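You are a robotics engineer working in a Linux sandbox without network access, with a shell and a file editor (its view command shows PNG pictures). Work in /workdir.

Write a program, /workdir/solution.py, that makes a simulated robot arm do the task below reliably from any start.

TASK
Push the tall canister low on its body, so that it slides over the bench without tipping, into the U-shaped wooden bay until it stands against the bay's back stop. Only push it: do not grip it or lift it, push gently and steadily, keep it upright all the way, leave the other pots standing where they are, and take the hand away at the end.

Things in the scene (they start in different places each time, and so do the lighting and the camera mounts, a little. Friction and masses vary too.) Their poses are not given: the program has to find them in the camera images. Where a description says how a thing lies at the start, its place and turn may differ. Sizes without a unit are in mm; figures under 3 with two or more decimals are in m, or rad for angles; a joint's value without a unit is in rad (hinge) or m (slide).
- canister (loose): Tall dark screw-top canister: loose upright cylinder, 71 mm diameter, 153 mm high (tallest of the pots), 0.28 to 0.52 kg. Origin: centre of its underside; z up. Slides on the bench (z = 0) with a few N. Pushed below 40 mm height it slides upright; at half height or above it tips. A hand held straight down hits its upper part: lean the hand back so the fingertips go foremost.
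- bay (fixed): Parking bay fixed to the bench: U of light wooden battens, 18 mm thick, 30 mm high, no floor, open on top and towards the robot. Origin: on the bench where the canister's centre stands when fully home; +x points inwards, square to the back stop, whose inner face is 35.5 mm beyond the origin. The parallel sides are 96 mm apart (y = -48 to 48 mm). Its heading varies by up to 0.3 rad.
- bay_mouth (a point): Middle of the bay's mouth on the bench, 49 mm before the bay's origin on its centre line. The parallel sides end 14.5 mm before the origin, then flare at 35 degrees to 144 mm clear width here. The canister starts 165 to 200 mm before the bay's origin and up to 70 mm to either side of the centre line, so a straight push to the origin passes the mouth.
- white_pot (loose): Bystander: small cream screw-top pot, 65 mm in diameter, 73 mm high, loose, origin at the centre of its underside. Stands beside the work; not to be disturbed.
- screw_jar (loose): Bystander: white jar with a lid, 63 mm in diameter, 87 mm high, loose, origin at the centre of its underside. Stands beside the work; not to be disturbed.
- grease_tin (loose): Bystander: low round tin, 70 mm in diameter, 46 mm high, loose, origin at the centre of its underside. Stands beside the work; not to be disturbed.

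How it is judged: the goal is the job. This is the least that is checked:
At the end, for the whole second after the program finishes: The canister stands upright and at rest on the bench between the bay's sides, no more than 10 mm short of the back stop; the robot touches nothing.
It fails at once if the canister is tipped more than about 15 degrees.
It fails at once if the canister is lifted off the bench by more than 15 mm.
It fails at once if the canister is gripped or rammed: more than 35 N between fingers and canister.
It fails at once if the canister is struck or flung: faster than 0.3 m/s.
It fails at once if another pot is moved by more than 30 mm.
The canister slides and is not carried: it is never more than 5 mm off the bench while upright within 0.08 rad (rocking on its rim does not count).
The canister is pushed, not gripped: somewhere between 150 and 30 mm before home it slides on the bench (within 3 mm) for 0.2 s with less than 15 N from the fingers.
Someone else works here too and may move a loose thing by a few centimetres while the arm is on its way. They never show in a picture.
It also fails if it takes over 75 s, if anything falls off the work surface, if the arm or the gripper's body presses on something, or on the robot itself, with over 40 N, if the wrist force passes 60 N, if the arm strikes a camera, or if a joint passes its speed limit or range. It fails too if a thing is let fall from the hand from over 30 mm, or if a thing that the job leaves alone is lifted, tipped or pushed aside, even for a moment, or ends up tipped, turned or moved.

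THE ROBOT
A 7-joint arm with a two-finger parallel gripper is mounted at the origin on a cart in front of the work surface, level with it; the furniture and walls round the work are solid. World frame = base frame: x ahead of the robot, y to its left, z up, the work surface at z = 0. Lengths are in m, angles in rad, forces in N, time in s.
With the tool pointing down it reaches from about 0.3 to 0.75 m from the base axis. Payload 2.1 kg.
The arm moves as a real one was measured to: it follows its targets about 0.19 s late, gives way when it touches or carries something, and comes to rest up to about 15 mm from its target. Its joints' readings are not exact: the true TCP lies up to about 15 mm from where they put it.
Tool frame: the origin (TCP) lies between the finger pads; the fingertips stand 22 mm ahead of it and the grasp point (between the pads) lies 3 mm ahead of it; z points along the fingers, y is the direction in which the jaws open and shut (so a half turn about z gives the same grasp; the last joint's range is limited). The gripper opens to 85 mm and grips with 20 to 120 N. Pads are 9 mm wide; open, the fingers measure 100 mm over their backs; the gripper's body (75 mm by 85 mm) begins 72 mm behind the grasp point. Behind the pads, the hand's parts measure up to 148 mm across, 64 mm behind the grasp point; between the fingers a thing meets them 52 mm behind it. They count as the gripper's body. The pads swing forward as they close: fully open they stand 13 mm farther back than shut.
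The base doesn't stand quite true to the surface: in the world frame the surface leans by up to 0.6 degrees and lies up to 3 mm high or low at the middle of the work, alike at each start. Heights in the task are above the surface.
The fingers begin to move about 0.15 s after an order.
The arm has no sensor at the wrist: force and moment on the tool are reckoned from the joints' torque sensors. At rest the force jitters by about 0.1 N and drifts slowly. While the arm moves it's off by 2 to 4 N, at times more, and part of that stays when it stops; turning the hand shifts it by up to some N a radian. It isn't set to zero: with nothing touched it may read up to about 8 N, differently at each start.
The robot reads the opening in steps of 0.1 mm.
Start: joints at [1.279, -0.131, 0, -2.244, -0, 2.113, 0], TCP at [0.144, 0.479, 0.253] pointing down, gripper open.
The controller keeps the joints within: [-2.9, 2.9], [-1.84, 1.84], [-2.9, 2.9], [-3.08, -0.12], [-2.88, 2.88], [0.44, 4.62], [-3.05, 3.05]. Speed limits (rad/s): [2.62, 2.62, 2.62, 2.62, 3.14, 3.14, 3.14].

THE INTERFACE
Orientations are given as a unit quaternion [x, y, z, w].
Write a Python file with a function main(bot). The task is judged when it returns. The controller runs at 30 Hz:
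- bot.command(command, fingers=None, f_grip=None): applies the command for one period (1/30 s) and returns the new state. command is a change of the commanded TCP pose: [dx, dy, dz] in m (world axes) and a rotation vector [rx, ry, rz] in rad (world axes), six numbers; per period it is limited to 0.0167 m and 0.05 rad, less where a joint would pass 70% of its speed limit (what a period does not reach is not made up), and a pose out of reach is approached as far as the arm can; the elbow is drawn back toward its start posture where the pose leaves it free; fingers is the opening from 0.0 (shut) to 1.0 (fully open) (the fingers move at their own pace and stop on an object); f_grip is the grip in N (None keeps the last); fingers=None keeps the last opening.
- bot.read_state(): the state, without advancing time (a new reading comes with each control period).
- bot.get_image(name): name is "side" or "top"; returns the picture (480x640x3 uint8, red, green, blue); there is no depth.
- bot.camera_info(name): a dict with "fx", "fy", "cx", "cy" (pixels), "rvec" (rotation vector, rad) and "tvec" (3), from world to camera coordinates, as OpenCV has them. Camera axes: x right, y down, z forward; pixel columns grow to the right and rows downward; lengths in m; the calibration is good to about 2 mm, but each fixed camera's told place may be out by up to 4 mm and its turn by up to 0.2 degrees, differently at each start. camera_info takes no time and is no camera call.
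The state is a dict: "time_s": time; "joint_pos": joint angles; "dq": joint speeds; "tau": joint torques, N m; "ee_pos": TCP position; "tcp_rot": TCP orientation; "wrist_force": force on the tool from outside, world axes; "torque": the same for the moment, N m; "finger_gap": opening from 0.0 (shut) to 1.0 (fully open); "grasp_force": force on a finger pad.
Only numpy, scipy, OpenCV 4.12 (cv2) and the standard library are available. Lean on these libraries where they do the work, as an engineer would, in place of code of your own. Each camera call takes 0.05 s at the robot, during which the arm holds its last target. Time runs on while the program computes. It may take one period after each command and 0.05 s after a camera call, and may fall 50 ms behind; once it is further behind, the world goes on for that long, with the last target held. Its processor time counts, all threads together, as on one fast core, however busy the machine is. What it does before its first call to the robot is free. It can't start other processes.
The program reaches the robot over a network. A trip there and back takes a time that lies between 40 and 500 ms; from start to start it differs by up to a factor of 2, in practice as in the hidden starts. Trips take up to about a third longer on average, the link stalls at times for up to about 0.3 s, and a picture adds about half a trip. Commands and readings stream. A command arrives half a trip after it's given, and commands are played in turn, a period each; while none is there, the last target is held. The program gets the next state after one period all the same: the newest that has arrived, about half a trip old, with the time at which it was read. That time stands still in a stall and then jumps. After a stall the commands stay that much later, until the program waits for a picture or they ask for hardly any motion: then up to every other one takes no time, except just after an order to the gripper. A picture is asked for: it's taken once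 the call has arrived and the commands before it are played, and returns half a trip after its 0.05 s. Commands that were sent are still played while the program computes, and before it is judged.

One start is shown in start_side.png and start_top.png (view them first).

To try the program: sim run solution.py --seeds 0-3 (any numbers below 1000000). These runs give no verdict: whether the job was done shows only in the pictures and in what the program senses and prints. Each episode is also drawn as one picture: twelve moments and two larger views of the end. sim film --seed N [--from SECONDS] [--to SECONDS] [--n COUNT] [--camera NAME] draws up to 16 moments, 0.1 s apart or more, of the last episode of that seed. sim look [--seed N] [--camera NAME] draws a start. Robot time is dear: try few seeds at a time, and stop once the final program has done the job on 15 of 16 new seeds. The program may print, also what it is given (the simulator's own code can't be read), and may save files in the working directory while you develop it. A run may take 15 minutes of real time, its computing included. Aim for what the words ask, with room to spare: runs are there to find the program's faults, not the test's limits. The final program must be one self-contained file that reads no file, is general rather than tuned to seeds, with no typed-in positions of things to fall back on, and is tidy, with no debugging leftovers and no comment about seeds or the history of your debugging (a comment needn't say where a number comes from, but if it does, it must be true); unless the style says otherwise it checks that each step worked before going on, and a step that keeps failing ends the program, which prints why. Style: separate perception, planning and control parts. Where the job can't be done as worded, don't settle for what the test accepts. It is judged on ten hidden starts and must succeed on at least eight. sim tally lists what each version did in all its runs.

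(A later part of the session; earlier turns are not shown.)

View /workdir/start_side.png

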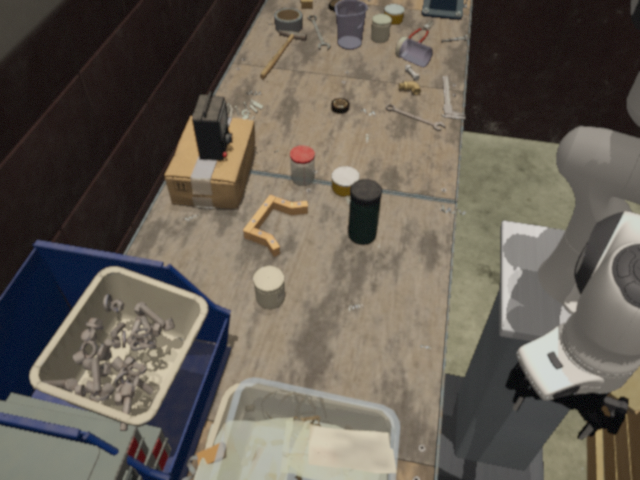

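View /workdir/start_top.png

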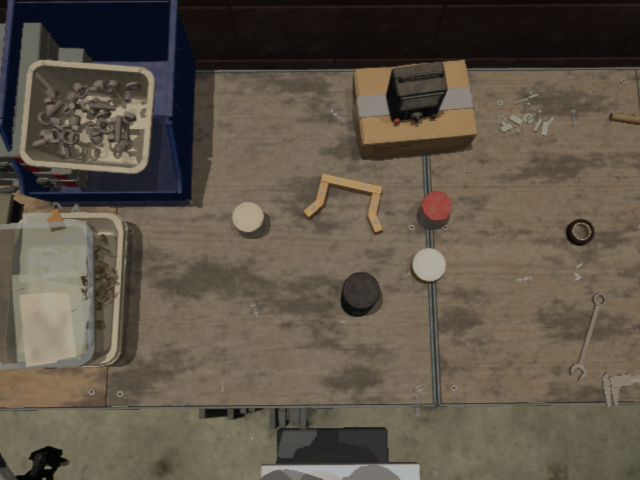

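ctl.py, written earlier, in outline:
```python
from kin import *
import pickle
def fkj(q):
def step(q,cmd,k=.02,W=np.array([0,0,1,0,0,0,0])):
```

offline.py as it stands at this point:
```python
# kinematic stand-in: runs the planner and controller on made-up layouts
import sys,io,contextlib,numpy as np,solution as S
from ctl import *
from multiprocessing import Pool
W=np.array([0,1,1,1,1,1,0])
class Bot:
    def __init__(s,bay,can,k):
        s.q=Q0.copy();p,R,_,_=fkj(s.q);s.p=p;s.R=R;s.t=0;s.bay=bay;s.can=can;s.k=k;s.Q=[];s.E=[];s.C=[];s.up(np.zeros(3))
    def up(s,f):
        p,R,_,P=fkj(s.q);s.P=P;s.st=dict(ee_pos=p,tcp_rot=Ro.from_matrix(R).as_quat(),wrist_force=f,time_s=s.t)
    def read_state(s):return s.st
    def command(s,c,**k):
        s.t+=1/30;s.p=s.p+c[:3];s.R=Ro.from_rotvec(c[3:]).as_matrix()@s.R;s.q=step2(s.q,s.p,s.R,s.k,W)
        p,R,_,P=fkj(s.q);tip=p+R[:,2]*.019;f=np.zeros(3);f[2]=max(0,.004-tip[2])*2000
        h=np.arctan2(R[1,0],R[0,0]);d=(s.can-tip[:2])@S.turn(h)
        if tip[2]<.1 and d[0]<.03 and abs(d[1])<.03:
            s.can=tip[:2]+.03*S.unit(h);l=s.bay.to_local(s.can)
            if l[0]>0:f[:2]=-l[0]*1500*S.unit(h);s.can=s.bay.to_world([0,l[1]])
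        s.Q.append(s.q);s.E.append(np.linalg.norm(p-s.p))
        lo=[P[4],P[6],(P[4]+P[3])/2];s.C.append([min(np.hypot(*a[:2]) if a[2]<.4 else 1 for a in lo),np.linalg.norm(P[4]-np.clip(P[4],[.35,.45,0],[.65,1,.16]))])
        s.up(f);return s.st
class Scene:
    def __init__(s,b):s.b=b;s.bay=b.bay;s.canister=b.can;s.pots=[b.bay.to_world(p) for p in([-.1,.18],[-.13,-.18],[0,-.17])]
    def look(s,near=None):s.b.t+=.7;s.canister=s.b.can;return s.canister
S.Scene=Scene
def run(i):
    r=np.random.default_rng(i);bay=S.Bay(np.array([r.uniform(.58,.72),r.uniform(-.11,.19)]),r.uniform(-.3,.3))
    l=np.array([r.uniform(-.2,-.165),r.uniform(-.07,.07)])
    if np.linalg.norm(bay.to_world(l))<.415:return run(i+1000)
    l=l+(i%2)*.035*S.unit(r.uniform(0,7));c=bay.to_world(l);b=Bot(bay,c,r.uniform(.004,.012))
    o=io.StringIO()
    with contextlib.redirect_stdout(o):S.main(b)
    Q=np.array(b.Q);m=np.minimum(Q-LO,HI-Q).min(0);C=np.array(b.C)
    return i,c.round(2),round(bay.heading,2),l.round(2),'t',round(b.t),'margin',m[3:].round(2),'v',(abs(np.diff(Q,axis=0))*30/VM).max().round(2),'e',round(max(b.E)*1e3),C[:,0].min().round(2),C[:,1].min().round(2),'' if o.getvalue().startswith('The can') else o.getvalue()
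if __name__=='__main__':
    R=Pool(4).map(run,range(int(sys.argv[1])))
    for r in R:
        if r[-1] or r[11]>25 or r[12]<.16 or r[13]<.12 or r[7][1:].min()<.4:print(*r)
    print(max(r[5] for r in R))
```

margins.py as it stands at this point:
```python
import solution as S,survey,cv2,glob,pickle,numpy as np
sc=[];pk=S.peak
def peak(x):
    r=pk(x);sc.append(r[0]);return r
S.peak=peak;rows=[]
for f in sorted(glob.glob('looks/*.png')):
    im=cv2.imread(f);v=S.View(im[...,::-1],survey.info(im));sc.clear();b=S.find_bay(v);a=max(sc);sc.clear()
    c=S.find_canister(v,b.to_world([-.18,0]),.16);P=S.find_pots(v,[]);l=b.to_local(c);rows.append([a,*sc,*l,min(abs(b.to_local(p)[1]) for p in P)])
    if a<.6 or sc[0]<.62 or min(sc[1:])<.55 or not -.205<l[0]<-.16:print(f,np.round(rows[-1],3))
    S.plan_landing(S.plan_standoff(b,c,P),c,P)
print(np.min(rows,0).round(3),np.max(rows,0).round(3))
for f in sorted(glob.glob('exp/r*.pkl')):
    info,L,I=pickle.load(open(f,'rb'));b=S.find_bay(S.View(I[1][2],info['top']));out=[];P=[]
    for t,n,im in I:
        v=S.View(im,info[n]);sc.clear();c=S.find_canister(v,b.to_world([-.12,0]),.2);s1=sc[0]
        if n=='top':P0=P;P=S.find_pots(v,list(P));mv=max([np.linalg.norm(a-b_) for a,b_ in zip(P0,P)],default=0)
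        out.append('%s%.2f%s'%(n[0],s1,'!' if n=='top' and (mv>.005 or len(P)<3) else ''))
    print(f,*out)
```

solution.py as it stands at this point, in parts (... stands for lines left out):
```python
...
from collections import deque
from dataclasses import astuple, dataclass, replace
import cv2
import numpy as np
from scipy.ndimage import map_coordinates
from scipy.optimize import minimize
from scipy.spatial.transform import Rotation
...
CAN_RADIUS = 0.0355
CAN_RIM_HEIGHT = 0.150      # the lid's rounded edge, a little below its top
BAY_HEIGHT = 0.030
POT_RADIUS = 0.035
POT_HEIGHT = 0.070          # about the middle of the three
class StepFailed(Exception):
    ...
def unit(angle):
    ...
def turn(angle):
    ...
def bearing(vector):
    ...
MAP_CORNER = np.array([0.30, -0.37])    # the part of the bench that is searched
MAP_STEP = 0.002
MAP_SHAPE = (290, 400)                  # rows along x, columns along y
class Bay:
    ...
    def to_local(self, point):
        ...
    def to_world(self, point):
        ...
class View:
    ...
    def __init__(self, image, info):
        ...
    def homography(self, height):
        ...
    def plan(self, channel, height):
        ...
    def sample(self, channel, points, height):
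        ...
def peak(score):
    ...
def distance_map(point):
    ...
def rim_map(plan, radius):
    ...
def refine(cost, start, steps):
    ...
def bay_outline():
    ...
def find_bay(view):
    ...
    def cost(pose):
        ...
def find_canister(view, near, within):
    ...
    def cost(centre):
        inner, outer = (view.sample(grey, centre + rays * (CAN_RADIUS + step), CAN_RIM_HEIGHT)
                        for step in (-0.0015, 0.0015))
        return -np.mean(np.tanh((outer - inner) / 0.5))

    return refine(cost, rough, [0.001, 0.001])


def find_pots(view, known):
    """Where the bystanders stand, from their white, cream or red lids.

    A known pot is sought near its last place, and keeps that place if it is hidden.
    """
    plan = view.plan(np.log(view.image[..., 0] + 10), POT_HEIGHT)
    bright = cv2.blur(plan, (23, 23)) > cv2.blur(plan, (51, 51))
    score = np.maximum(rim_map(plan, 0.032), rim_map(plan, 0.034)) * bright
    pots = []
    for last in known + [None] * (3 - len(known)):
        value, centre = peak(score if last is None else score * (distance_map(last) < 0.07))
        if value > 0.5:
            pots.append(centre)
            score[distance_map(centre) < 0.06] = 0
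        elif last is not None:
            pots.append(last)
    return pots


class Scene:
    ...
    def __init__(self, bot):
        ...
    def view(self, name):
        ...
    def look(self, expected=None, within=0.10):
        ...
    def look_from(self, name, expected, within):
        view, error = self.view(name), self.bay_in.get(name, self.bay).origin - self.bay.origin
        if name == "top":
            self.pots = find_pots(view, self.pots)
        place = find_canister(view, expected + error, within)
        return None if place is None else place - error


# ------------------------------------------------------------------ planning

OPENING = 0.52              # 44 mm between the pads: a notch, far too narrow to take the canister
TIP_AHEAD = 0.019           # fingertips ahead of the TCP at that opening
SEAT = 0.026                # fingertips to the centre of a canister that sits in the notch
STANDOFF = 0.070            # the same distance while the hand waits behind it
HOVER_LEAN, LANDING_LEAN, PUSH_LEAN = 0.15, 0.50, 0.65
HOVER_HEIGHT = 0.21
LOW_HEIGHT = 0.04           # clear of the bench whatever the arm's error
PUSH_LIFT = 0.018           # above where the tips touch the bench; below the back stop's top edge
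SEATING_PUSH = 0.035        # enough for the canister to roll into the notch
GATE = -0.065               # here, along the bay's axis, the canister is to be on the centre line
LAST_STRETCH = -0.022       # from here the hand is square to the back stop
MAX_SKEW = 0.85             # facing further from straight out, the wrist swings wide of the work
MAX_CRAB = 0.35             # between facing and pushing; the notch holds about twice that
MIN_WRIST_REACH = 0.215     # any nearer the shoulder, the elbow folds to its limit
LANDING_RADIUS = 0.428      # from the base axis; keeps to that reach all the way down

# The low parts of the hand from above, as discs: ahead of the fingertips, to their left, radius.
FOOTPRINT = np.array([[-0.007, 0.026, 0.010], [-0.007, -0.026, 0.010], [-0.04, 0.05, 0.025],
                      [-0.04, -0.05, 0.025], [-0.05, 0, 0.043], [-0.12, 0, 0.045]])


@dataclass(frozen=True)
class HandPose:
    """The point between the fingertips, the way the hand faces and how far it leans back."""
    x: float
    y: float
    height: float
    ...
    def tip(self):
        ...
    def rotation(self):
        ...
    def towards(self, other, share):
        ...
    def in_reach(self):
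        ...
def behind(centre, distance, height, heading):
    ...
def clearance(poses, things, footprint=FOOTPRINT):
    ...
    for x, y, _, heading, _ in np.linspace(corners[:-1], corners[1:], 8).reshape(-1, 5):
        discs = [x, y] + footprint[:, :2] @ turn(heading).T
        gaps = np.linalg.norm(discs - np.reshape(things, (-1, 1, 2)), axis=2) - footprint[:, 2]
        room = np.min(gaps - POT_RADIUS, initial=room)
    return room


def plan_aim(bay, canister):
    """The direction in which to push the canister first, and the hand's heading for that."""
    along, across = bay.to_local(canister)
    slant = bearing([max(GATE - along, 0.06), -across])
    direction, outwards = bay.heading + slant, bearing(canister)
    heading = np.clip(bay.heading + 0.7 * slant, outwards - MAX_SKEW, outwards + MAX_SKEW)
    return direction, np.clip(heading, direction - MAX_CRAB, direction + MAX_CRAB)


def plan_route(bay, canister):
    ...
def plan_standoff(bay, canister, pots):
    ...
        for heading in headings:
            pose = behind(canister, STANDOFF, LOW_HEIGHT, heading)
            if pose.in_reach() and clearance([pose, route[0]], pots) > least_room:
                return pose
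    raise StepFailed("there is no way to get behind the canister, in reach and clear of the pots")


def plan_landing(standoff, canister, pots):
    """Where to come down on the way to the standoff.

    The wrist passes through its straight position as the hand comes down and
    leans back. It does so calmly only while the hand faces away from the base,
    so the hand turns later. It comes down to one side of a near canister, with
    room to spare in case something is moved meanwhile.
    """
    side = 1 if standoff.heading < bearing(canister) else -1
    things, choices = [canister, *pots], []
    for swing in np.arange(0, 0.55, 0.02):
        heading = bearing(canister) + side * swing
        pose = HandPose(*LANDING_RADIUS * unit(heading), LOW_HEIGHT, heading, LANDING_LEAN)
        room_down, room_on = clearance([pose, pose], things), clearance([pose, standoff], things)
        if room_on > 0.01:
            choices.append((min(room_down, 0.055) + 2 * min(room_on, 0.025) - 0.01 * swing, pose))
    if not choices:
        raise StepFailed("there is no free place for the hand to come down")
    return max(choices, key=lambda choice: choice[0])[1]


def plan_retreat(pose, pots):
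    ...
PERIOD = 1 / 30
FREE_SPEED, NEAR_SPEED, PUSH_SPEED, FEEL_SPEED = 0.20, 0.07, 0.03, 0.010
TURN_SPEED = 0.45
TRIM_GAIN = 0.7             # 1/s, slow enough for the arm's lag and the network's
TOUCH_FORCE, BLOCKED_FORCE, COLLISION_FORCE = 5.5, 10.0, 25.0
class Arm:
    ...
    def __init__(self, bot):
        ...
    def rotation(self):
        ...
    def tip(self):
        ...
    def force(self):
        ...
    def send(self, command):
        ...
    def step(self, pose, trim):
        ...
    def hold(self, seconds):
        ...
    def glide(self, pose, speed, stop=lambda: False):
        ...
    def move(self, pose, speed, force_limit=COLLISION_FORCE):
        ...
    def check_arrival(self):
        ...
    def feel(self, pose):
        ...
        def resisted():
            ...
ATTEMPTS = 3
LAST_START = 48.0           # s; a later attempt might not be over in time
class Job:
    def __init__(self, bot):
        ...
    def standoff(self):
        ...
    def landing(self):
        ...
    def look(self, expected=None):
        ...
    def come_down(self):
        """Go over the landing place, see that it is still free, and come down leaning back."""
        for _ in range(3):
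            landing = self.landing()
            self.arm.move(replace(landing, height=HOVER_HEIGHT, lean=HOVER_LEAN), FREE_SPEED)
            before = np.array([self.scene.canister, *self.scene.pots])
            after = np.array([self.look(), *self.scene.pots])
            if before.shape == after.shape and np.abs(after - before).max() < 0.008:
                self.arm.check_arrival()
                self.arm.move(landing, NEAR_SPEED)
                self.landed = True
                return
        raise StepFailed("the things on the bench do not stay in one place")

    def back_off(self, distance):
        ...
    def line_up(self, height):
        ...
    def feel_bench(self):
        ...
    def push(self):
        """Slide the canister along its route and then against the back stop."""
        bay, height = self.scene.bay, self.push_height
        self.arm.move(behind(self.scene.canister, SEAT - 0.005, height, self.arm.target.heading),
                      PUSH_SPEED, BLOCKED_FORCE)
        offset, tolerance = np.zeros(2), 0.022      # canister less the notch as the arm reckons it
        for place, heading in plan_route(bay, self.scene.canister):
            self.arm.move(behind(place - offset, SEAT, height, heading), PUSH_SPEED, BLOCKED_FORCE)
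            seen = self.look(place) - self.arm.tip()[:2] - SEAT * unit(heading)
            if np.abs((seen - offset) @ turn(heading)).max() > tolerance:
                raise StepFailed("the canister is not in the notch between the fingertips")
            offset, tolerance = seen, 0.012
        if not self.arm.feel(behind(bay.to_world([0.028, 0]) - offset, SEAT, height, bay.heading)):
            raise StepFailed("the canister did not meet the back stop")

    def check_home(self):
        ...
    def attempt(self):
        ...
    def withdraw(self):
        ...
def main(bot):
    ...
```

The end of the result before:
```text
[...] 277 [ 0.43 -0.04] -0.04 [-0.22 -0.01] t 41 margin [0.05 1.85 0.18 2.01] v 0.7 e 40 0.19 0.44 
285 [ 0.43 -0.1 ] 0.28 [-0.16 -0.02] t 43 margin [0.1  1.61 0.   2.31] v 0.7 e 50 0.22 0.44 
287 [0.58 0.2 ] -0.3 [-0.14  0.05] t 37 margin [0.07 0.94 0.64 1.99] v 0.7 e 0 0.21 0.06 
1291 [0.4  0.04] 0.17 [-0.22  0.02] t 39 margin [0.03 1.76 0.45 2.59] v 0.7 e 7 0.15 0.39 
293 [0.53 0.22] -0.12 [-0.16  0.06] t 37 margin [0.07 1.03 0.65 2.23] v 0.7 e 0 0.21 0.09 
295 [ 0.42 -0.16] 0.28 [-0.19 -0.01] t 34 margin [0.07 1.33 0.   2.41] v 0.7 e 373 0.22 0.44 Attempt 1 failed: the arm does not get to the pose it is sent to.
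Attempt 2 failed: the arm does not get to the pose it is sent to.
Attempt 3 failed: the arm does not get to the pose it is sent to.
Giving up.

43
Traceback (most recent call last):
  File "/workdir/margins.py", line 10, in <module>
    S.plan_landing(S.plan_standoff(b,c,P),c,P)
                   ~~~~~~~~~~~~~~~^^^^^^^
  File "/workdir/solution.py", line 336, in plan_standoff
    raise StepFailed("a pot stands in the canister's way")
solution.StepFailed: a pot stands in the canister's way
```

```bash
cd /workdir; python3 - <<'E'
s=open('solution.py').read()
def rep(a,b):
    global s
    assert s.count(a)==1,a
    s=s.replace(a,b)
def between(a,b,new):
    global s
    i=s.index(a);j=s.index(b,i);s=s[:i]+new+s[j:]
between("def plan_aim(","def plan_landing(",'''def plan_route(bay, canister, pots):
    """The canister's next places on its way in, each with the hand's heading there."""
    along, across = bay.to_local(canister)
    slant = bearing([max(GATE - along, 0.06), -across])
    direction, outwards = bay.heading + slant, bearing(canister)
    wanted = np.clip(bay.heading + 0.7 * slant, outwards - MAX_SKEW, outwards + MAX_SKEW)
    for least_room, crab in ((0.02, MAX_CRAB), (0.003, MAX_CRAB + 0.2)):
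        for heading in sorted(direction + np.linspace(-crab, crab, 15), key=lambda h: abs(h - wanted)):
            stops = []
            if along + SEATING_PUSH < GATE - 0.015:
                stops += [(canister + SEATING_PUSH * unit(direction), heading), (bay.to_world([GATE, 0]), heading)]
            if along < LAST_STRETCH - 0.01:
                stops += [(bay.to_world([LAST_STRETCH, 0]), bay.heading)]
            stops += [(bay.origin, bay.heading)]
            path = [behind(place, SEAT, LOW_HEIGHT, facing) for place, facing in [(canister, heading), *stops]]
            if clearance(path, pots, FOOTPRINT_PUSHING) > least_room:
                return stops
    raise StepFailed("a pot stands in the canister's way")


def plan_standoff(bay, canister, pots):
    """The pose behind the canister from which to start the route: in reach and clear of the pots."""
    place, wanted = plan_route(bay, canister, pots)[0]
    for least_room in (0.02, 0.003):
        for swerve in sorted(np.linspace(-0.7, 0.7, 29), key=abs):
            pose = behind(canister, STANDOFF, LOW_HEIGHT, wanted + swerve)
            if pose.in_reach() and clearance([pose, behind(place, SEAT, LOW_HEIGHT, wanted)], pots) > least_room:
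                return pose
    raise StepFailed("there is no way to get behind the canister, in reach and clear of the pots")


''')
rep('''[-0.05, 0, 0.043], [-0.12, 0, 0.045]])
''','''[-0.05, 0, 0.043], [-0.12, 0, 0.045]])
FOOTPRINT_PUSHING = np.vstack([FOOTPRINT, [SEAT, 0, CAN_RADIUS]])
FOOTPRINT_UPRIGHT = np.array([[-0.01, 0.05, 0.025], [-0.01, -0.05, 0.025], [-0.015, 0, 0.043]])
''')
rep('''        room_down, room_on = clearance([pose, pose], things), clearance([pose, standoff], things)
        if room_on > 0.01:
            choices.append((min(room_down, 0.055) + 2''','''        room_down = clearance([pose, pose], things, FOOTPRINT_UPRIGHT)
        room_on = clearance([pose, standoff], things)
        if min(room_down, room_on) > 0.008:
            choices.append((min(room_down, 0.05) + 2''')
rep('''                self.arm.move(landing, NEAR_SPEED)
                self.landed = True
''','''                self.arm.move(replace(landing, height=LOW_HEIGHT + 0.01, lean=HOVER_LEAN), NEAR_SPEED)
                self.landed = True
                self.arm.move(landing, NEAR_SPEED)
''')
rep('''        for place, heading in plan_route(bay, self.scene.canister):
''','''        for place, heading in route[:-1]:
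''')
rep('''        bay, height = self.scene.bay, self.push_height
''','''        bay, height = self.scene.bay, self.push_height
        route = plan_route(bay, self.scene.canister, self.scene.pots)
''')
rep("and come down leaning back.","come down and lean back.")
rep('''    The wrist passes through its straight position as the hand comes down and
    leans back. It does so calmly only while the hand faces away from the base,
    so the hand turns later. It comes down to one side of a near canister, with
    room to spare in case something is moved meanwhile.''','''    The wrist passes through its straight position as the hand leans back. It
    does so calmly only low down and with the hand facing away from the base, so
    the hand turns later. It comes down to one side of a near canister, with
    room to spare in case something is moved meanwhile.''')
rep("# from the base axis; keeps to that reach all the way down","# from the base axis; keeps to that reach as the hand leans back")
open('solution.py','w').write(s)
E
OMP_NUM_THREADS=1 python3 offline.py 300; python3 margins.py
```

```text
3 [ 0.39 -0.13] 0.18 [-0.21 -0.05] t 43 margin [0.08 0.4  1.14 1.44] v 0.7 e 69 0.22 0.44 
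5 [0.47 0.08] 0.01 [-0.22 -0.05] t 41 margin [0.07 1.95 0.53 2.26] v 0.7 e 36 0.18 0.32 
7 [0.52 0.1 ] 0.17 [-0.16 -0.03] t 38 margin [0.11 1.62 0.56 1.97] v 0.7 e 57 0.22 0.35 
1011 [0.39 0.06] -0.17 [-0.23 -0.04] t 40 margin [0.03 1.67 0.43 2.57] v 0.7 e 10 0.15 0.34 
17 [ 0.48 -0.09] 0.03 [-0.22 -0.02] t 41 margin [0.12 1.29 0.7  1.72] v 0.7 e 77 0.2 0.44 
27 [0.53 0.06] -0.23 [-0.16  0.04] t 38 margin [0.11 1.77 0.94 2.01] v 0.7 e 47 0.22 0.35 
31 [ 0.55 -0.07] 0.1 [-0.15  0.03] t 38 margin [0.18 1.51 0.56 1.79] v 0.7 e 79 0.23 0.44 
35 [ 0.51 -0.06] 0.26 [-0.13 -0.06] t 41 margin [0.15 1.49 0.81 1.82] v 0.7 e 176 0.23 0.44 
36 [ 0.42 -0.01] 0.24 [-0.19  0.03] t 41 margin [0.03 1.73 0.54 2.04] v 0.7 e 38 0.16 0.44 
41 [0.54 0.23] -0.22 [-0.2   0.07] t 40 margin [0.07 0.9  0.73 1.9 ] v 0.7 e 1 0.21 0.08 
50 [0.53 0.1 ] 0.03 [-0.17 -0.04] t 41 margin [0.04 1.65 0.62 2.05] v 0.7 e 210 0.2 0.3 
53 [0.4  0.03] -0.1 [-0.17 -0.09] t 42 margin [0.03 1.76 0.46 2.55] v 0.7 e 8 0.15 0.32 
54 [0.42 0.03] -0.25 [-0.18 -0.06] t 39 margin [0.03 1.82 0.51 2.62] v 0.7 e 8 0.15 0.34 
56 [ 0.51 -0.15] 0.29 [-0.17  0.01] t 40 margin [0.11 1.64 0.61 2.17] v 0.7 e 55 0.23 0.44 
57 [0.5  0.01] 0.2 [-0.17  0.02] t 47 margin [0.09 1.12 0.07 1.53] v 0.7 e 224 0.19 0.44 Attempt 1 failed: the arm does not get to the pose it is sent to.
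The canister is home: 0.0 mm from the back stop, 0.2 mm off the centre line.

67 [ 0.41 -0.06] 0.01 [-0.22  0.02] t 42 margin [0.1  1.35 0.09 1.71] v 0.7 e 146 0.19 0.44 
71 [ 0.48 -0.  ] 0.16 [-0.14 -0.03] t 38 margin [0.08 1.84 0.63 2.26] v 0.7 e 36 0.2 0.43 
74 [0.53 0.04] 0.11 [-0.18  0.01] t 38 margin [0.09 1.9  0.59 2.21] v 0.7 e 37 0.2 0.43 
79 [ 0.55 -0.16] 0.25 [-0.18 -0.03] t 40 margin [0.09 1.18 0.6  2.19] v 0.7 e 36 0.22 0.44 
81 [ 0.44 -0.12] 0.25 [-0.21 -0.02] t 43 margin [0.11 1.58 0.   1.97] v 0.7 e 155 0.22 0.44 
94 [0.42 0.08] 0.13 [-0.2  -0.02] t 42 margin [0.03 1.52 0.58 1.93] v 0.7 e 37 0.16 0.36 
1102 [ 0.47 -0.14] 0.19 [-0.19 -0.01] t 41 margin [0.1  1.61 0.64 2.16] v 0.7 e 41 0.22 0.44 
105 [0.5  0.25] -0.24 [-0.18  0.02] t 38 margin [0.07 0.94 0.75 2.  ] v 0.7 e 0 0.21 0.09 
106 [0.55 0.01] -0.23 [-0.18  0.07] t 40 margin [0.1  1.79 0.96 2.14] v 0.7 e 42 0.22 0.35 
110 [ 0.53 -0.02] 0.13 [-0.18 -0.04] t 39 margin [0.18 1.48 0.38 1.79] v 0.7 e 137 0.24 0.44 
116 [0.44 0.11] 0.27 [-0.17  0.  ] t 40 margin [0.06 1.69 0.25 2.05] v 0.7 e 106 0.19 0.44 
121 [ 0.52 -0.06] 0.19 [-0.15 -0.01] t 45 margin [0.13 1.34 0.74 1.7 ] v 0.7 e 208 0.21 0.44 Attempt 1 failed: the arm does not get to the pose it is sent to.
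The canister is home: -0.0 mm from the back stop, -0.1 mm off the centre line.

127 [ 0.4  -0.08] -0.12 [-0.19 -0.05] t 42 margin [0.03 1.72 0.5  2.5 ] v 0.7 e 9 0.15 0.44 
130 [ 0.46 -0.03] -0.12 [-0.19  0.04] t 39 margin [0.03 1.86 0.71 1.48] v 0.7 e 39 0.18 0.41 
137 [ 0.49 -0.03] -0.04 [-0.21 -0.01] t 41 margin [0.06 1.96 0.52 2.27] v 0.7 e 36 0.18 0.44 
145 [ 0.47 -0.05] 0.22 [-0.19  0.02] t 41 margin [0.18 0.36 1.34 1.35] v 0.7 e 45 0.24 0.44 
1156 [ 0.5  -0.09] 0.15 [-0.19  0.03] t 40 margin [0.13 1.68 0.36 1.82] v 0.7 e 150 0.2 0.44 
163 [ 0.49 -0.16] 0.04 [-0.2  -0.05] t 42 margin [0.14 1.47 0.51 1.87] v 0.7 e 81 0.25 0.44 
1164 [0.5  0.02] 0.22 [-0.19 -0.02] t 40 margin [0.08 1.96 0.58 2.26] v 0.7 e 36 0.2 0.43 
170 [0.54 0.1 ] 0.22 [-0.17 -0.04] t 38 margin [0.09 1.91 0.61 2.26] v 0.7 e 35 0.22 0.34 
1173 [0.5  0.01] -0.03 [-0.16 -0.03] t 39 margin [0.07 1.96 0.53 2.26] v 0.7 e 35 0.19 0.4 
180 [0.47 0.04] 0.03 [-0.19 -0.05] t 41 margin [0.08 1.64 0.46 1.93] v 0.7 e 56 0.18 0.37 
186 [0.48 0.06] 0.22 [-0.17  0.02] t 40 margin [0.07 1.7  0.5  2.  ] v 0.7 e 51 0.18 0.42 
187 [0.4  0.02] 0.0 [-0.21  0.02] t 39 margin [0.03 1.72 0.51 2.55] v 0.7 e 9 0.15 0.37 
190 [ 0.48 -0.12] 0.29 [-0.18  0.01] t 40 margin [0.13 1.35 0.69 1.76] v 0.7 e 149 0.2 0.44 
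193 [ 0.44 -0.14] 0.12 [-0.22 -0.08] t 44 margin [0.09 1.23 0.61 2.18] v 0.7 e 33 0.22 0.44 
196 [ 0.54 -0.06] 0.14 [-0.17 -0.05] t 39 margin [0.15 1.4  0.52 1.77] v 0.7 e 48 0.24 0.44 
198 [0.53 0.22] -0.25 [-0.18  0.04] t 39 margin [0.07 0.92 0.74 2.  ] v 0.7 e 1 0.21 0.1 
202 [ 0.46 -0.04] 0.19 [-0.18 -0.03] t 40 margin [0.07 1.77 0.63 2.26] v 0.7 e 35 0.2 0.44 
204 [0.47 0.05] 0.07 [-0.19 -0.07] t 41 margin [0.18 0.31 1.34 1.32] v 0.7 e 38 0.24 0.43 
205 [ 0.53 -0.06] 0.19 [-0.17  0.02] t 38 margin [0.11 1.88 0.61 2.21] v 0.7 e 42 0.22 0.44 
207 [0.4  0.02] 0.23 [-0.21  0.04] t 40 margin [0.03 1.75 0.43 2.57] v 0.7 e 10 0.15 0.35 
208 [0.55 0.18] -0.18 [-0.18  0.06] t 39 margin [0.07 0.91 0.73 2.12] v 0.7 e 1 0.21 0.1 
210 [0.5  0.04] -0.05 [-0.18 -0.07] t 40 margin [0.09 1.95 0.58 2.25] v 0.7 e 35 0.2 0.34 
215 [ 0.57 -0.12] 0.3 [-0.14  0.02] t 38 margin [0.11 1.5  0.68 1.82] v 0.7 e 59 0.22 0.44 
218 [ 0.55 -0.01] 0.18 [-0.18 -0.05] t 39 margin [0.18 1.55 0.91 1.85] v 0.7 e 136 0.23 0.4 
219 [ 0.55 -0.1 ] 0.19 [-0.14 -0.06] t 39 margin [0.18 0.51 0.97 1.32] v 0.7 e 37 0.26 0.44 
221 [ 0.51 -0.09] 0.24 [-0.14 -0.03] t 41 margin [0.14 1.67 0.78 2.04] v 0.7 e 173 0.23 0.44 
225 [ 0.51 -0.  ] 0.3 [-0.16  0.02] t 39 margin [0.11 1.64 0.53 1.92] v 0.7 e 75 0.2 0.44 
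226 [0.51 0.07] 0.27 [-0.17  0.02] t 39 margin [0.07 1.85 0.53 2.17] v 0.7 e 39 0.19 0.42 
229 [0.5  0.26] -0.3 [-0.22  0.03] t 40 margin [0.07 0.9  0.71 1.84] v 0.7 e 1 0.21 0.08 
236 [ 0.53 -0.07] 0.25 [-0.17 -0.01] t 39 margin [0.17 1.56 0.86 1.75] v 0.7 e 210 0.22 0.44 
237 [0.52 0.  ] -0.18 [-0.14  0.06] t 38 margin [0.1  1.7  0.91 1.91] v 0.7 e 60 0.22 0.35 
248 [0.51 0.19] -0.27 [-0.17  0.04] t 39 margin [0.07 0.92 0.73 2.26] v 0.7 e 1 0.21 0.11 
1250 [0.51 0.24] -0.29 [-0.18  0.01] t 38 margin [0.07 0.98 0.78 1.97] v 0.7 e 1 0.21 0.1 
253 [0.43 0.02] -0.25 [-0.17 -0.1 ] t 42 margin [0.03 1.64 0.57 2.05] v 0.7 e 43 0.16 0.29 
255 [ 0.52 -0.02] 0.17 [-0.18 -0.02] t 39 margin [0.16 1.44 0.36 1.84] v 0.7 e 155 0.22 0.44 
256 [0.52 0.09] 0.3 [-0.18 -0.05] t 45 margin [0.14 1.58 0.76 1.83] v 0.7 e 196 0.22 0.33 Attempt 1 failed: the arm does not get to the pose it is sent to.
The canister is home: 0.0 mm from the back stop, -0.5 mm off the centre line.

259 [ 0.52 -0.  ] 0.08 [-0.14 -0.04] t 38 margin [0.13 1.51 0.35 1.93] v 0.7 e 71 0.23 0.44 
261 [0.46 0.03] 0.23 [-0.17  0.01] t 40 margin [0.18 0.33 1.32 1.32] v 0.7 e 38 0.23 0.44 
266 [ 0.43 -0.04] 0.25 [-0.19 -0.02] t 41 margin [0.1  1.75 0.16 2.07] v 0.7 e 143 0.2 0.44 
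267 [ 0.49 -0.05] 0.19 [-0.18 -0.02] t 40 margin [0.09 1.8  0.65 2.23] v 0.7 e 61 0.21 0.44 
271 [0.47 0.07] 0.06 [-0.22 -0.06] t 42 margin [0.07 1.61 0.5  1.92] v 0.7 e 46 0.18 0.32 
272 [ 0.47 -0.06] 0.09 [-0.18 -0.04] t 40 margin [0.1  1.82 0.57 2.18] v 0.7 e 45 0.2 0.44 
274 [ 0.55 -0.03] -0.02 [-0.17  0.01] t 38 margin [0.18 1.5  0.52 1.76] v 0.7 e 150 0.21 0.44 
275 [0.55 0.21] -0.28 [-0.17  0.03] t 38 margin [0.07 0.88 0.72 1.87] v 0.7 e 1 0.21 0.08 
276 [ 0.52 -0.12] -0.12 [-0.17 -0.05] t 39 margin [0.12 1.61 0.64 1.92] v 0.7 e 61 0.23 0.44 
284 [ 0.5  -0.13] 0.06 [-0.17 -0.02] t 40 margin [0.16 1.44 0.71 1.78] v 0.7 e 177 0.21 0.44 
287 [0.58 0.2 ] -0.3 [-0.14  0.05] t 38 margin [0.07 0.81 0.65 1.99] v 0.7 e 1 0.21 0.06 
288 [ 0.53 -0.09] 0.25 [-0.17 -0.04] t 40 margin [0.18 1.43 0.92 1.78] v 0.7 e 148 0.24 0.44 
1291 [0.4  0.04] 0.17 [-0.22  0.02] t 40 margin [0.03 1.7  0.51 2.49] v 0.7 e 9 0.15 0.36 
293 [0.53 0.22] -0.12 [-0.16  0.06] t 38 margin [0.07 0.86 0.71 2.21] v 0.7 e 1 0.21 0.08 
295 [ 0.42 -0.16] 0.28 [-0.19 -0.01] t 42 margin [0.07 0.46 1.21 1.29] v 0.7 e 68 0.24 0.44 
47
Traceback (most recent call last):
  File "/workdir/margins.py", line 10, in <module>
    S.plan_landing(S.plan_standoff(b,c,P),c,P)
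                   ~~~~~~~~~~~~~~~^^^^^^^
  File "/workdir/solution.py", line 331, in plan_standoff
    place, wanted = plan_route(bay, canister, pots)[0]
                    ~~~~~~~~~~^^^^^^^^^^^^^^^^^^^^^
  File "/workdir/solution.py", line 326, in plan_route
    raise StepFailed("a pot stands in the canister's way")
solution.StepFailed: a pot stands in the canister's way
```

```bash
cd /workdir; cat > ident.py <<'E'
from ctl import *
import glob
X=[];Y=[];D=[]
for f in sorted(glob.glob('exp/r*.pkl')):
    info,L,I=pickle.load(open(f,'rb'));t=np.array([l[1]['time_s'] for l in L]);Q=np.array([l[1]['joint_pos'] for l in L])
    for i in range(0,len(L)-6,6):
        if abs(t[i+6]-t[i]-.2)>.02 or any(-.1<t[i]-a[0]<.9 for a in I):continue
        q=(Q[i]+Q[i+6])/2;J=fkj(q)[2];n=np.linalg.svd(J)[2][-1];dq=(Q[i+6]-Q[i])/6
        X.append(n*(Q0-q));Y.append(n@dq);D.append(n*dq)
X,Y,D=map(np.array,(X,Y,D));w=np.linalg.lstsq(X,Y,rcond=None)[0];print(w.round(4),Y.std(),(Y-X@w).std())
for cols in([2],[2,4],[1,2,3],[2,4,6],[1,2,3,4,5],[0,2],[0,2,4]):
    w=np.linalg.lstsq(X[:,cols],Y,rcond=None)[0];print(cols,w.round(4),(Y-X[:,cols]@w).std())
A_=np.c_[X,D[:,1:]];w=np.linalg.lstsq(A_,-D[:,0],rcond=None)[0];print(w.round(4))
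info,L,I=pickle.load(open('exp/r463400.pkl','rb'))
for l in L[110:270:6]:print(round(l[1]['time_s'],1),l[1]['joint_pos'].round(2))
E
python3 ident.py
python3 - <<'E'
import solution as S,survey,cv2,glob,numpy as np
for f in sorted(glob.glob('looks/*.png')):
    im=cv2.imread(f);v=S.View(im[...,::-1],survey.info(im));b=S.find_bay(v);c=S.find_canister(v,b.to_world([-.18,0]),.16);P=S.find_pots(v,[])
    if min(abs(b.to_local(p)[1]) for p in P)<.14 or len(P)<3:print(f,b.to_local(c).round(3),[b.to_local(p).round(3) for p in P])
E
```

```text
[-0.0006  0.0157  0.0087  0.0964  0.0166  0.0192  0.0046] 0.0029915153706014776 0.0017490291302158882
[2] [0.0006] 0.002993312767335155
[2, 4] [0.006  0.0056] 0.002685013777386799
[1, 2, 3] [-0.0009  0.0042 -0.0789] 0.002735944949331973
[2, 4, 6] [ 0.0084  0.0062 -0.0042] 0.0026674054098702223
[1, 2, 3, 4, 5] [0.0217 0.0087 0.0976 0.0168 0.0181] 0.001779984770252533
[0, 2] [-0.      0.0007] 0.002993738674757585
[0, 2, 4] [0.0001 0.0059 0.0056] 0.002682476361850455
[ 8.0000e-04 -1.0700e-02 -1.0300e-02 -6.4500e-02 -1.2800e-02 -1.3500e-02
 -1.4000e-03  1.4524e+00  5.8810e-01  4.5730e-01  1.0270e+00  3.6420e-01
  3.0650e-01]
4.9 [ 0.25 -0.76 -0.36 -2.82 -0.3   2.2   0.2 ]
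5.1 [ 0.18 -0.69 -0.37 -2.79 -0.3   2.24  0.2 ]
5.3 [ 0.12 -0.61 -0.39 -2.74 -0.3   2.28  0.2 ]
5.5 [ 0.06 -0.54 -0.39 -2.69 -0.29  2.32  0.2 ]
6.2 [-0.01 -0.48 -0.34 -2.66 -0.24  2.33  0.19]
6.4 [-0.01 -0.48 -0.34 -2.66 -0.24  2.33  0.19]
6.5 [-0.01 -0.48 -0.34 -2.66 -0.23  2.33  0.19]
6.7 [-0.03 -0.47 -0.32 -2.66 -0.22  2.34  0.18]
7.0 [-0.06 -0.46 -0.3  -2.69 -0.22  2.41  0.17]
7.2 [-0.08 -0.44 -0.28 -2.73 -0.22  2.49  0.17]
7.3 [-0.1  -0.43 -0.27 -2.77 -0.22  2.56  0.17]
7.5 [-0.13 -0.4  -0.25 -2.82 -0.22  2.66  0.17]
7.8 [-0.15 -0.38 -0.24 -2.85 -0.22  2.74  0.17]
7.9 [-0.16 -0.35 -0.23 -2.88 -0.22  2.83  0.17]
8.2 [-0.19 -0.31 -0.22 -2.91 -0.22  2.93  0.17]
8.3 [-0.22 -0.26 -0.2  -2.94 -0.25  3.04  0.17]
8.6 [-0.31 -0.2  -0.12 -2.96 -0.29  3.15  0.21]
8.8 [-0.53 -0.13  0.1  -2.98 -0.27  3.27  0.21]
8.9 [-0.66 -0.06  0.28 -3.   -0.09  3.39  0.08]
9.2 [-0.66  0.03  0.32 -3.01  0.03  3.5  -0.02]
9.8 [-0.66  0.1   0.32 -3.    0.06  3.58 -0.05]
10.0 [-0.66  0.1   0.32 -3.    0.06  3.58 -0.05]
10.2 [-0.66  0.1   0.32 -3.    0.06  3.58 -0.05]
10.4 [-0.66  0.1   0.32 -3.    0.06  3.58 -0.06]
10.6 [-0.69  0.11  0.32 -3.01 -0.04  3.62 -0.06]
10.8 [-0.71  0.13  0.31 -3.03 -0.15  3.68 -0.07]
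11.0 [-0.74  0.15  0.28 -3.04 -0.26  3.73 -0.09]
looks/176.png [-0.173 -0.018] [array([ 0.02 , -0.186]), array([-0.104,  0.199]), array([-0.162, -0.032])]
```

```bash
cd /workdir; cat > basin.py <<'E'
from ctl import *
import glob,solution as S,sys
from dataclasses import replace
from multiprocessing import Pool
MOD=[np.array(w) for w in([0,.0157,.0087,.096,.0166,.019,.0046],[0,.0157,.0087,.02,.0166,.019,.0046],[0,.007,.007,.007,.007,.007,0],[0,.012,.012,.012,.012,.012,0],[0,.012,.012,.012,.012,.012,.012])]
def replay(a):
    f,W=a;info,L,I=pickle.load(open(f,'rb'));q=Q0.copy();p,R,_,_=fkj(q);Q=[]
    for c,s in L:p=p+c[:3];R=Ro.from_rotvec(c[3:]).as_matrix()@R;q=step2(q,p,R,1,W);Q.append(q)
    Qr=np.array([l[1]['joint_pos'] for l in L]);e=abs(np.array(Q)[:-15]-Qr[15:]).max(1);return e[:300].mean(),e.mean()
import offline
def land(a):
    az,d,W=a;offline.W=W;b=offline.Bot(S.Bay(np.array([5,5.]),0),np.array([4,4.]),1);arm=S.Arm(b);l=S.HandPose(*.428*S.unit(az),.04,az+d,.5)
    arm.glide(replace(l,height=.21,lean=.15),.2);arm.hold(.35);n=len(b.Q);arm.glide(l,.07);arm.hold(.35);Q=np.array(b.Q[n:])
    return '%4.1f/%3d'%(abs(Q[:,4]).max(),max(b.E[n:])*1e3)
if __name__=='__main__':
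  P=Pool(4)
  for W in MOD:
    print(W,np.mean(P.map(replay,[(f,W) for f in glob.glob('exp/r*.pkl')]),0).round(3))
    for az in(.8,.3,-.2,-.5,-.8):print('  ',az,*P.map(land,[(az,d,W) for d in(-.4,-.3,-.2,-.1,0,.1,.2)]))
E
OMP_NUM_THREADS=1 python3 basin.py
```

```text
[0.     0.0157 0.0087 0.096  0.0166 0.019  0.0046] [0.087 0.071]
   0.8  2.0/  1  0.9/ 18  0.6/ 14  0.6/ 16  0.2/  0  0.5/  0  0.2/ 11
   0.3  2.0/  0  2.2/  4  0.9/ 25  0.6/ 20  0.4/  0  0.4/  0  0.2/ 12
   -0.2  2.0/  0  2.2/  2  2.4/ 10  0.8/ 22  0.5/  2  0.4/  0  0.3/ 14
   -0.5  2.0/  0  2.2/  1  2.4/  8  0.9/ 27  0.6/  4  0.3/  0  0.3/ 15
   -0.8  2.0/  0  2.2/  0  2.4/  6  2.6/ 23  0.7/  8  0.4/  0  0.4/ 16
[0.     0.0157 0.0087 0.02   0.0166 0.019  0.0046] [0.064 0.084]
   0.8  2.0/  4  0.8/ 12  0.5/ 13  0.6/ 12  0.2/  0  0.5/  0  0.2/ 11
   0.3  2.0/  0  2.1/  7  0.7/ 18  0.5/ 20  0.3/  0  0.4/  0  0.2/ 12
   -0.2  2.0/  0  2.2/  4  0.9/ 25  0.6/ 20  0.4/  0  0.4/  0  0.2/ 13
   -0.5  2.0/  0  2.2/  3  1.0/ 31  0.6/ 20  0.4/  0  0.4/  0  0.3/ 13
   -0.8  2.0/  0  2.2/  3  2.3/ 13  0.7/ 21  0.5/  1  0.4/  0  0.3/ 14
[0.    0.007 0.007 0.007 0.007 0.007 0.   ] [0.131 0.123]
   0.8  2.0/  0  1.2/ 33  0.7/ 16  0.6/ 19  0.2/  0  0.5/  0  0.2/ 11
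   0.3  2.0/  0  2.2/  2  2.3/ 12  0.7/ 20  0.4/  0  0.4/  0  0.2/ 12
   -0.2  2.0/  0  2.2/  0  2.4/  6  1.1/ 38  0.6/  6  0.4/  0  0.3/ 14
   -0.5  2.0/  0  2.2/  0  2.4/  5  2.7/ 19  0.7/ 12  0.5/  0  0.4/ 16
   -0.8  2.0/  0  2.2/  0  2.4/  3  2.7/ 16  1.0/ 40  0.6/  0  0.5/ 18
[0.    0.012 0.012 0.012 0.012 0.012 0.   ] [0.065 0.079]
   0.8  2.0/  1  1.0/ 19  0.6/ 14  0.6/ 14  0.2/  0  0.5/  0  0.2/ 11
   0.3  2.0/  0  2.2/  4  0.9/ 22  0.5/ 20  0.3/  0  0.4/  0  0.2/ 11
   -0.2  2.0/  0  2.2/  2  2.3/ 12  0.7/ 20  0.4/  0  0.4/  0  0.2/ 12
   -0.5  2.0/  0  2.2/  1  2.4/ 10  0.7/ 22  0.5/  1  0.4/  0  0.3/ 13
   -0.8  2.0/  0  2.2/  1  2.4/  8  0.9/ 26  0.5/  3  0.4/  0  0.3/ 14
[0.    0.012 0.012 0.012 0.012 0.012 0.012] [0.054 0.076]
   0.8  0.9/  7  0.6/  8  0.5/ 12  0.6/  8  0.1/  0  0.5/  0  0.2/ 11
   0.3  2.0/  3  0.9/ 15  0.6/ 14  0.6/ 18  0.2/  0  0.4/  0  0.2/ 12
   -0.2  2.0/  1  1.0/ 22  0.7/ 17  0.5/ 20  0.3/  0  0.4/  0  0.2/ 13
   -0.5  2.0/  1  1.1/ 28  0.7/ 18  0.5/ 20  0.4/  0  0.4/  0  0.3/ 13
   -0.8  2.0/  1  2.1/  7  0.8/ 21  0.6/ 21  0.4/  0  0.4/  0  0.3/ 14
```

```bash
cd /workdir; python3 - <<'E'
s=open('solution.py').read()
def rep(a,b):
    global s
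    assert s.count(a)==1,a
    s=s.replace(a,b)
rep('''                self.arm.move(replace(landing, height=LOW_HEIGHT + 0.01, lean=HOVER_LEAN), NEAR_SPEED)
                self.landed = True
                self.arm.move(landing, NEAR_SPEED)
''','''                self.arm.move(landing, NEAR_SPEED)
                self.landed = True
''')
rep("come down and lean back.","and come down leaning back.")
rep('''    The wrist passes through its straight position as the hand leans back. It
    does so calmly only low down and with the hand facing away from the base, so
    the hand turns later. It comes down to one side of a near canister, with
    room to spare in case something is moved meanwhile.''','''    The wrist passes through its straight position as the hand comes down and
    leans back. It does so calmly only with the hand facing along the arm, so the
    hand turns later. It comes down to one side of a near canister, with room to
    spare in case something is moved meanwhile.''')
rep("# from the base axis; keeps to that reach as the hand leans back","# from the base axis; keeps to that reach all the way down\nLANDING_SKEW = 0.08         # in line with the arm, whose elbow is off to one side after the swing in")
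rep('''        heading = bearing(canister) + side * swing
        pose = HandPose(*LANDING_RADIUS * unit(heading), LOW_HEIGHT, heading, LANDING_LEAN)
        room_down = clearance([pose, pose], things, FOOTPRINT_UPRIGHT)
        room_on = clearance([pose, standoff], things)
        if min(room_down, room_on) > 0.008:
            choices.append((min(room_down, 0.05) + 2''','''        outwards = bearing(canister) + side * swing
        pose = HandPose(*LANDING_RADIUS * unit(outwards), LOW_HEIGHT, outwards + LANDING_SKEW, LANDING_LEAN)
        room_down, room_on = clearance([pose, pose], things), clearance([pose, standoff], things)
        if room_on > 0.008:
            choices.append((min(room_down, 0.055) + 2''')
rep('''FOOTPRINT_UPRIGHT = np.array([[-0.01, 0.05, 0.025], [-0.01, -0.05, 0.025], [-0.015, 0, 0.043]])
''','')
rep("def find_pots(view, known):","def find_pots(view, known, canister):")
rep('''    bright = cv2.blur(plan, (23, 23)) > cv2.blur(plan, (51, 51))
    score = np.maximum(rim_map(plan, 0.032), rim_map(plan, 0.034)) * bright
''','''    bright = cv2.blur(plan, (23, 23)) > np.maximum(cv2.blur(plan, (51, 51)), np.median(plan) - 0.45)
    score = np.maximum(rim_map(plan, 0.032), rim_map(plan, 0.034)) * bright
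    score[distance_map(canister) < 0.055] = 0
''')
rep('''        if name == "top":
            self.pots = find_pots(view, self.pots)
        place = find_canister(view, expected + error, within)
''','''        place = find_canister(view, expected + error, within)
        if name == "top":
            self.pots = find_pots(view, self.pots, expected if place is None else place)
''')
open('solution.py','w').write(s)
E
sed -i 's/^W=np.array.*/W=np.array([0,1,1,1,1,1,.5])/; s/r.uniform(.004,.012)/r.uniform(.008,.015)/' offline.py
sed -i 's/find_pots(v,\[\])/find_pots(v,[],c)/; s/find_pots(v,list(P))/find_pots(v,list(P),c if c is not None else np.zeros(2))/' margins.py
OMP_NUM_THREADS=1 python3 offline.py 300; python3 margins.py
```

```text
1011 [0.39 0.06] -0.17 [-0.23 -0.04] t 39 margin [0.03 1.67 0.39 0.47] v 0.7 e 21 0.18 0.36 
36 [ 0.42 -0.01] 0.24 [-0.19  0.03] t 39 margin [0.03 1.82 0.59 2.54] v 0.66 e 0 0.15 0.44 
53 [0.4  0.03] -0.1 [-0.17 -0.09] t 41 margin [0.03 1.76 0.51 2.55] v 0.7 e 1 0.15 0.32 
67 [ 0.41 -0.06] 0.01 [-0.22  0.02] t 41 margin [0.03 1.84 0.53 2.6 ] v 0.7 e 1 0.15 0.44 
105 [0.5  0.25] -0.24 [-0.18  0.02] t 37 margin [0.08 0.83 0.74 2.01] v 0.7 e 1 0.21 0.09 
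127 [ 0.4  -0.08] -0.12 [-0.19 -0.05] t 40 margin [0.03 1.72 0.57 2.5 ] v 0.7 e 1 0.15 0.44 
198 [0.53 0.22] -0.25 [-0.18  0.04] t 38 margin [0.08 0.81 0.73 2.  ] v 0.7 e 3 0.21 0.1 
207 [0.4  0.02] 0.23 [-0.21  0.04] t 39 margin [0.03 1.75 0.35 0.6 ] v 0.7 e 20 0.18 0.4 
208 [0.55 0.18] -0.18 [-0.18  0.06] t 38 margin [0.08 0.81 0.72 2.13] v 0.7 e 4 0.21 0.1 
229 [0.5  0.26] -0.3 [-0.22  0.03] t 39 margin [0.08 0.78 0.69 1.85] v 0.7 e 2 0.21 0.09 
248 [0.51 0.19] -0.27 [-0.17  0.04] t 38 margin [0.08 0.82 0.72 2.26] v 0.7 e 0 0.21 0.11 
1250 [0.51 0.24] -0.29 [-0.18  0.01] t 37 margin [0.08 0.85 0.77 1.97] v 0.7 e 2 0.21 0.1 
1291 [0.4  0.04] 0.17 [-0.22  0.02] t 39 margin [0.03 1.71 0.36 0.62] v 0.7 e 21 0.18 0.4 
293 [0.53 0.22] -0.12 [-0.16  0.06] t 38 margin [0.08 0.76 0.69 2.22] v 0.7 e 3 0.21 0.08 
42
[ 0.713  0.628  0.768  0.702  0.563 -0.2   -0.067  0.157] [ 0.902  0.803  0.893  0.834  0.81  -0.164  0.07   0.197]
exp/r159266.pkl s0.74 t0.75 t0.75 t0.51 t0.74 t0.75 t0.75 t0.78 t0.74 t0.66 t0.73
exp/r240564.pkl s0.79 t0.77 t0.77 t0.59 t0.77 t0.77 t0.77 t0.79 t0.71 t0.71 t0.75
exp/r306096.pkl s0.75 t0.80 t0.80 t0.79 t0.79 t0.80 t0.79 t0.70 t0.65 t0.72 t0.70
exp/r326939.pkl s0.64 t0.71 t0.71 t0.47 t0.71 t0.71 t0.71 t0.71 t0.72 t0.72 t0.74
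exp/r411309.pkl s0.79 t0.76 t0.76 t0.52 t0.76 t0.76 t0.76 t0.79 t0.68 t0.62 t0.73
exp/r463400.pkl s0.78 t0.77 t0.77 t0.77 t0.77 t0.77 t0.77 t0.78 t0.76 t0.73 t0.76
exp/r520485.pkl s0.79 t0.76 t0.76 t0.76 t0.76 t0.76 t0.76 t0.76 t0.68 t0.71 t0.70
exp/r540972.pkl s0.80 t0.76 t0.76 t0.49 t0.76 t0.76 t0.76 t0.77 t0.67 t0.66 t0.72
exp/r555088.pkl s0.67 t0.75 t0.75 t0.47 t0.75 t0.44 s0.66 t0.75 t0.75 t0.75 t0.76 t0.72 t0.66 t0.75
exp/r704600.pkl s0.67 t0.78 t0.78 t0.70 t0.78 t0.78 t0.78 t0.79 t0.76 t0.72 t0.73
exp/r71726.pkl s0.74 t0.80 t0.80 t0.79 t0.80 t0.80 t0.80 t0.79 t0.71 t0.65 t0.62
exp/r849888.pkl s0.72 t0.78 t0.78 t0.48 t0.78 t0.78 t0.78 t0.78 t0.78 t0.68 t0.71
```

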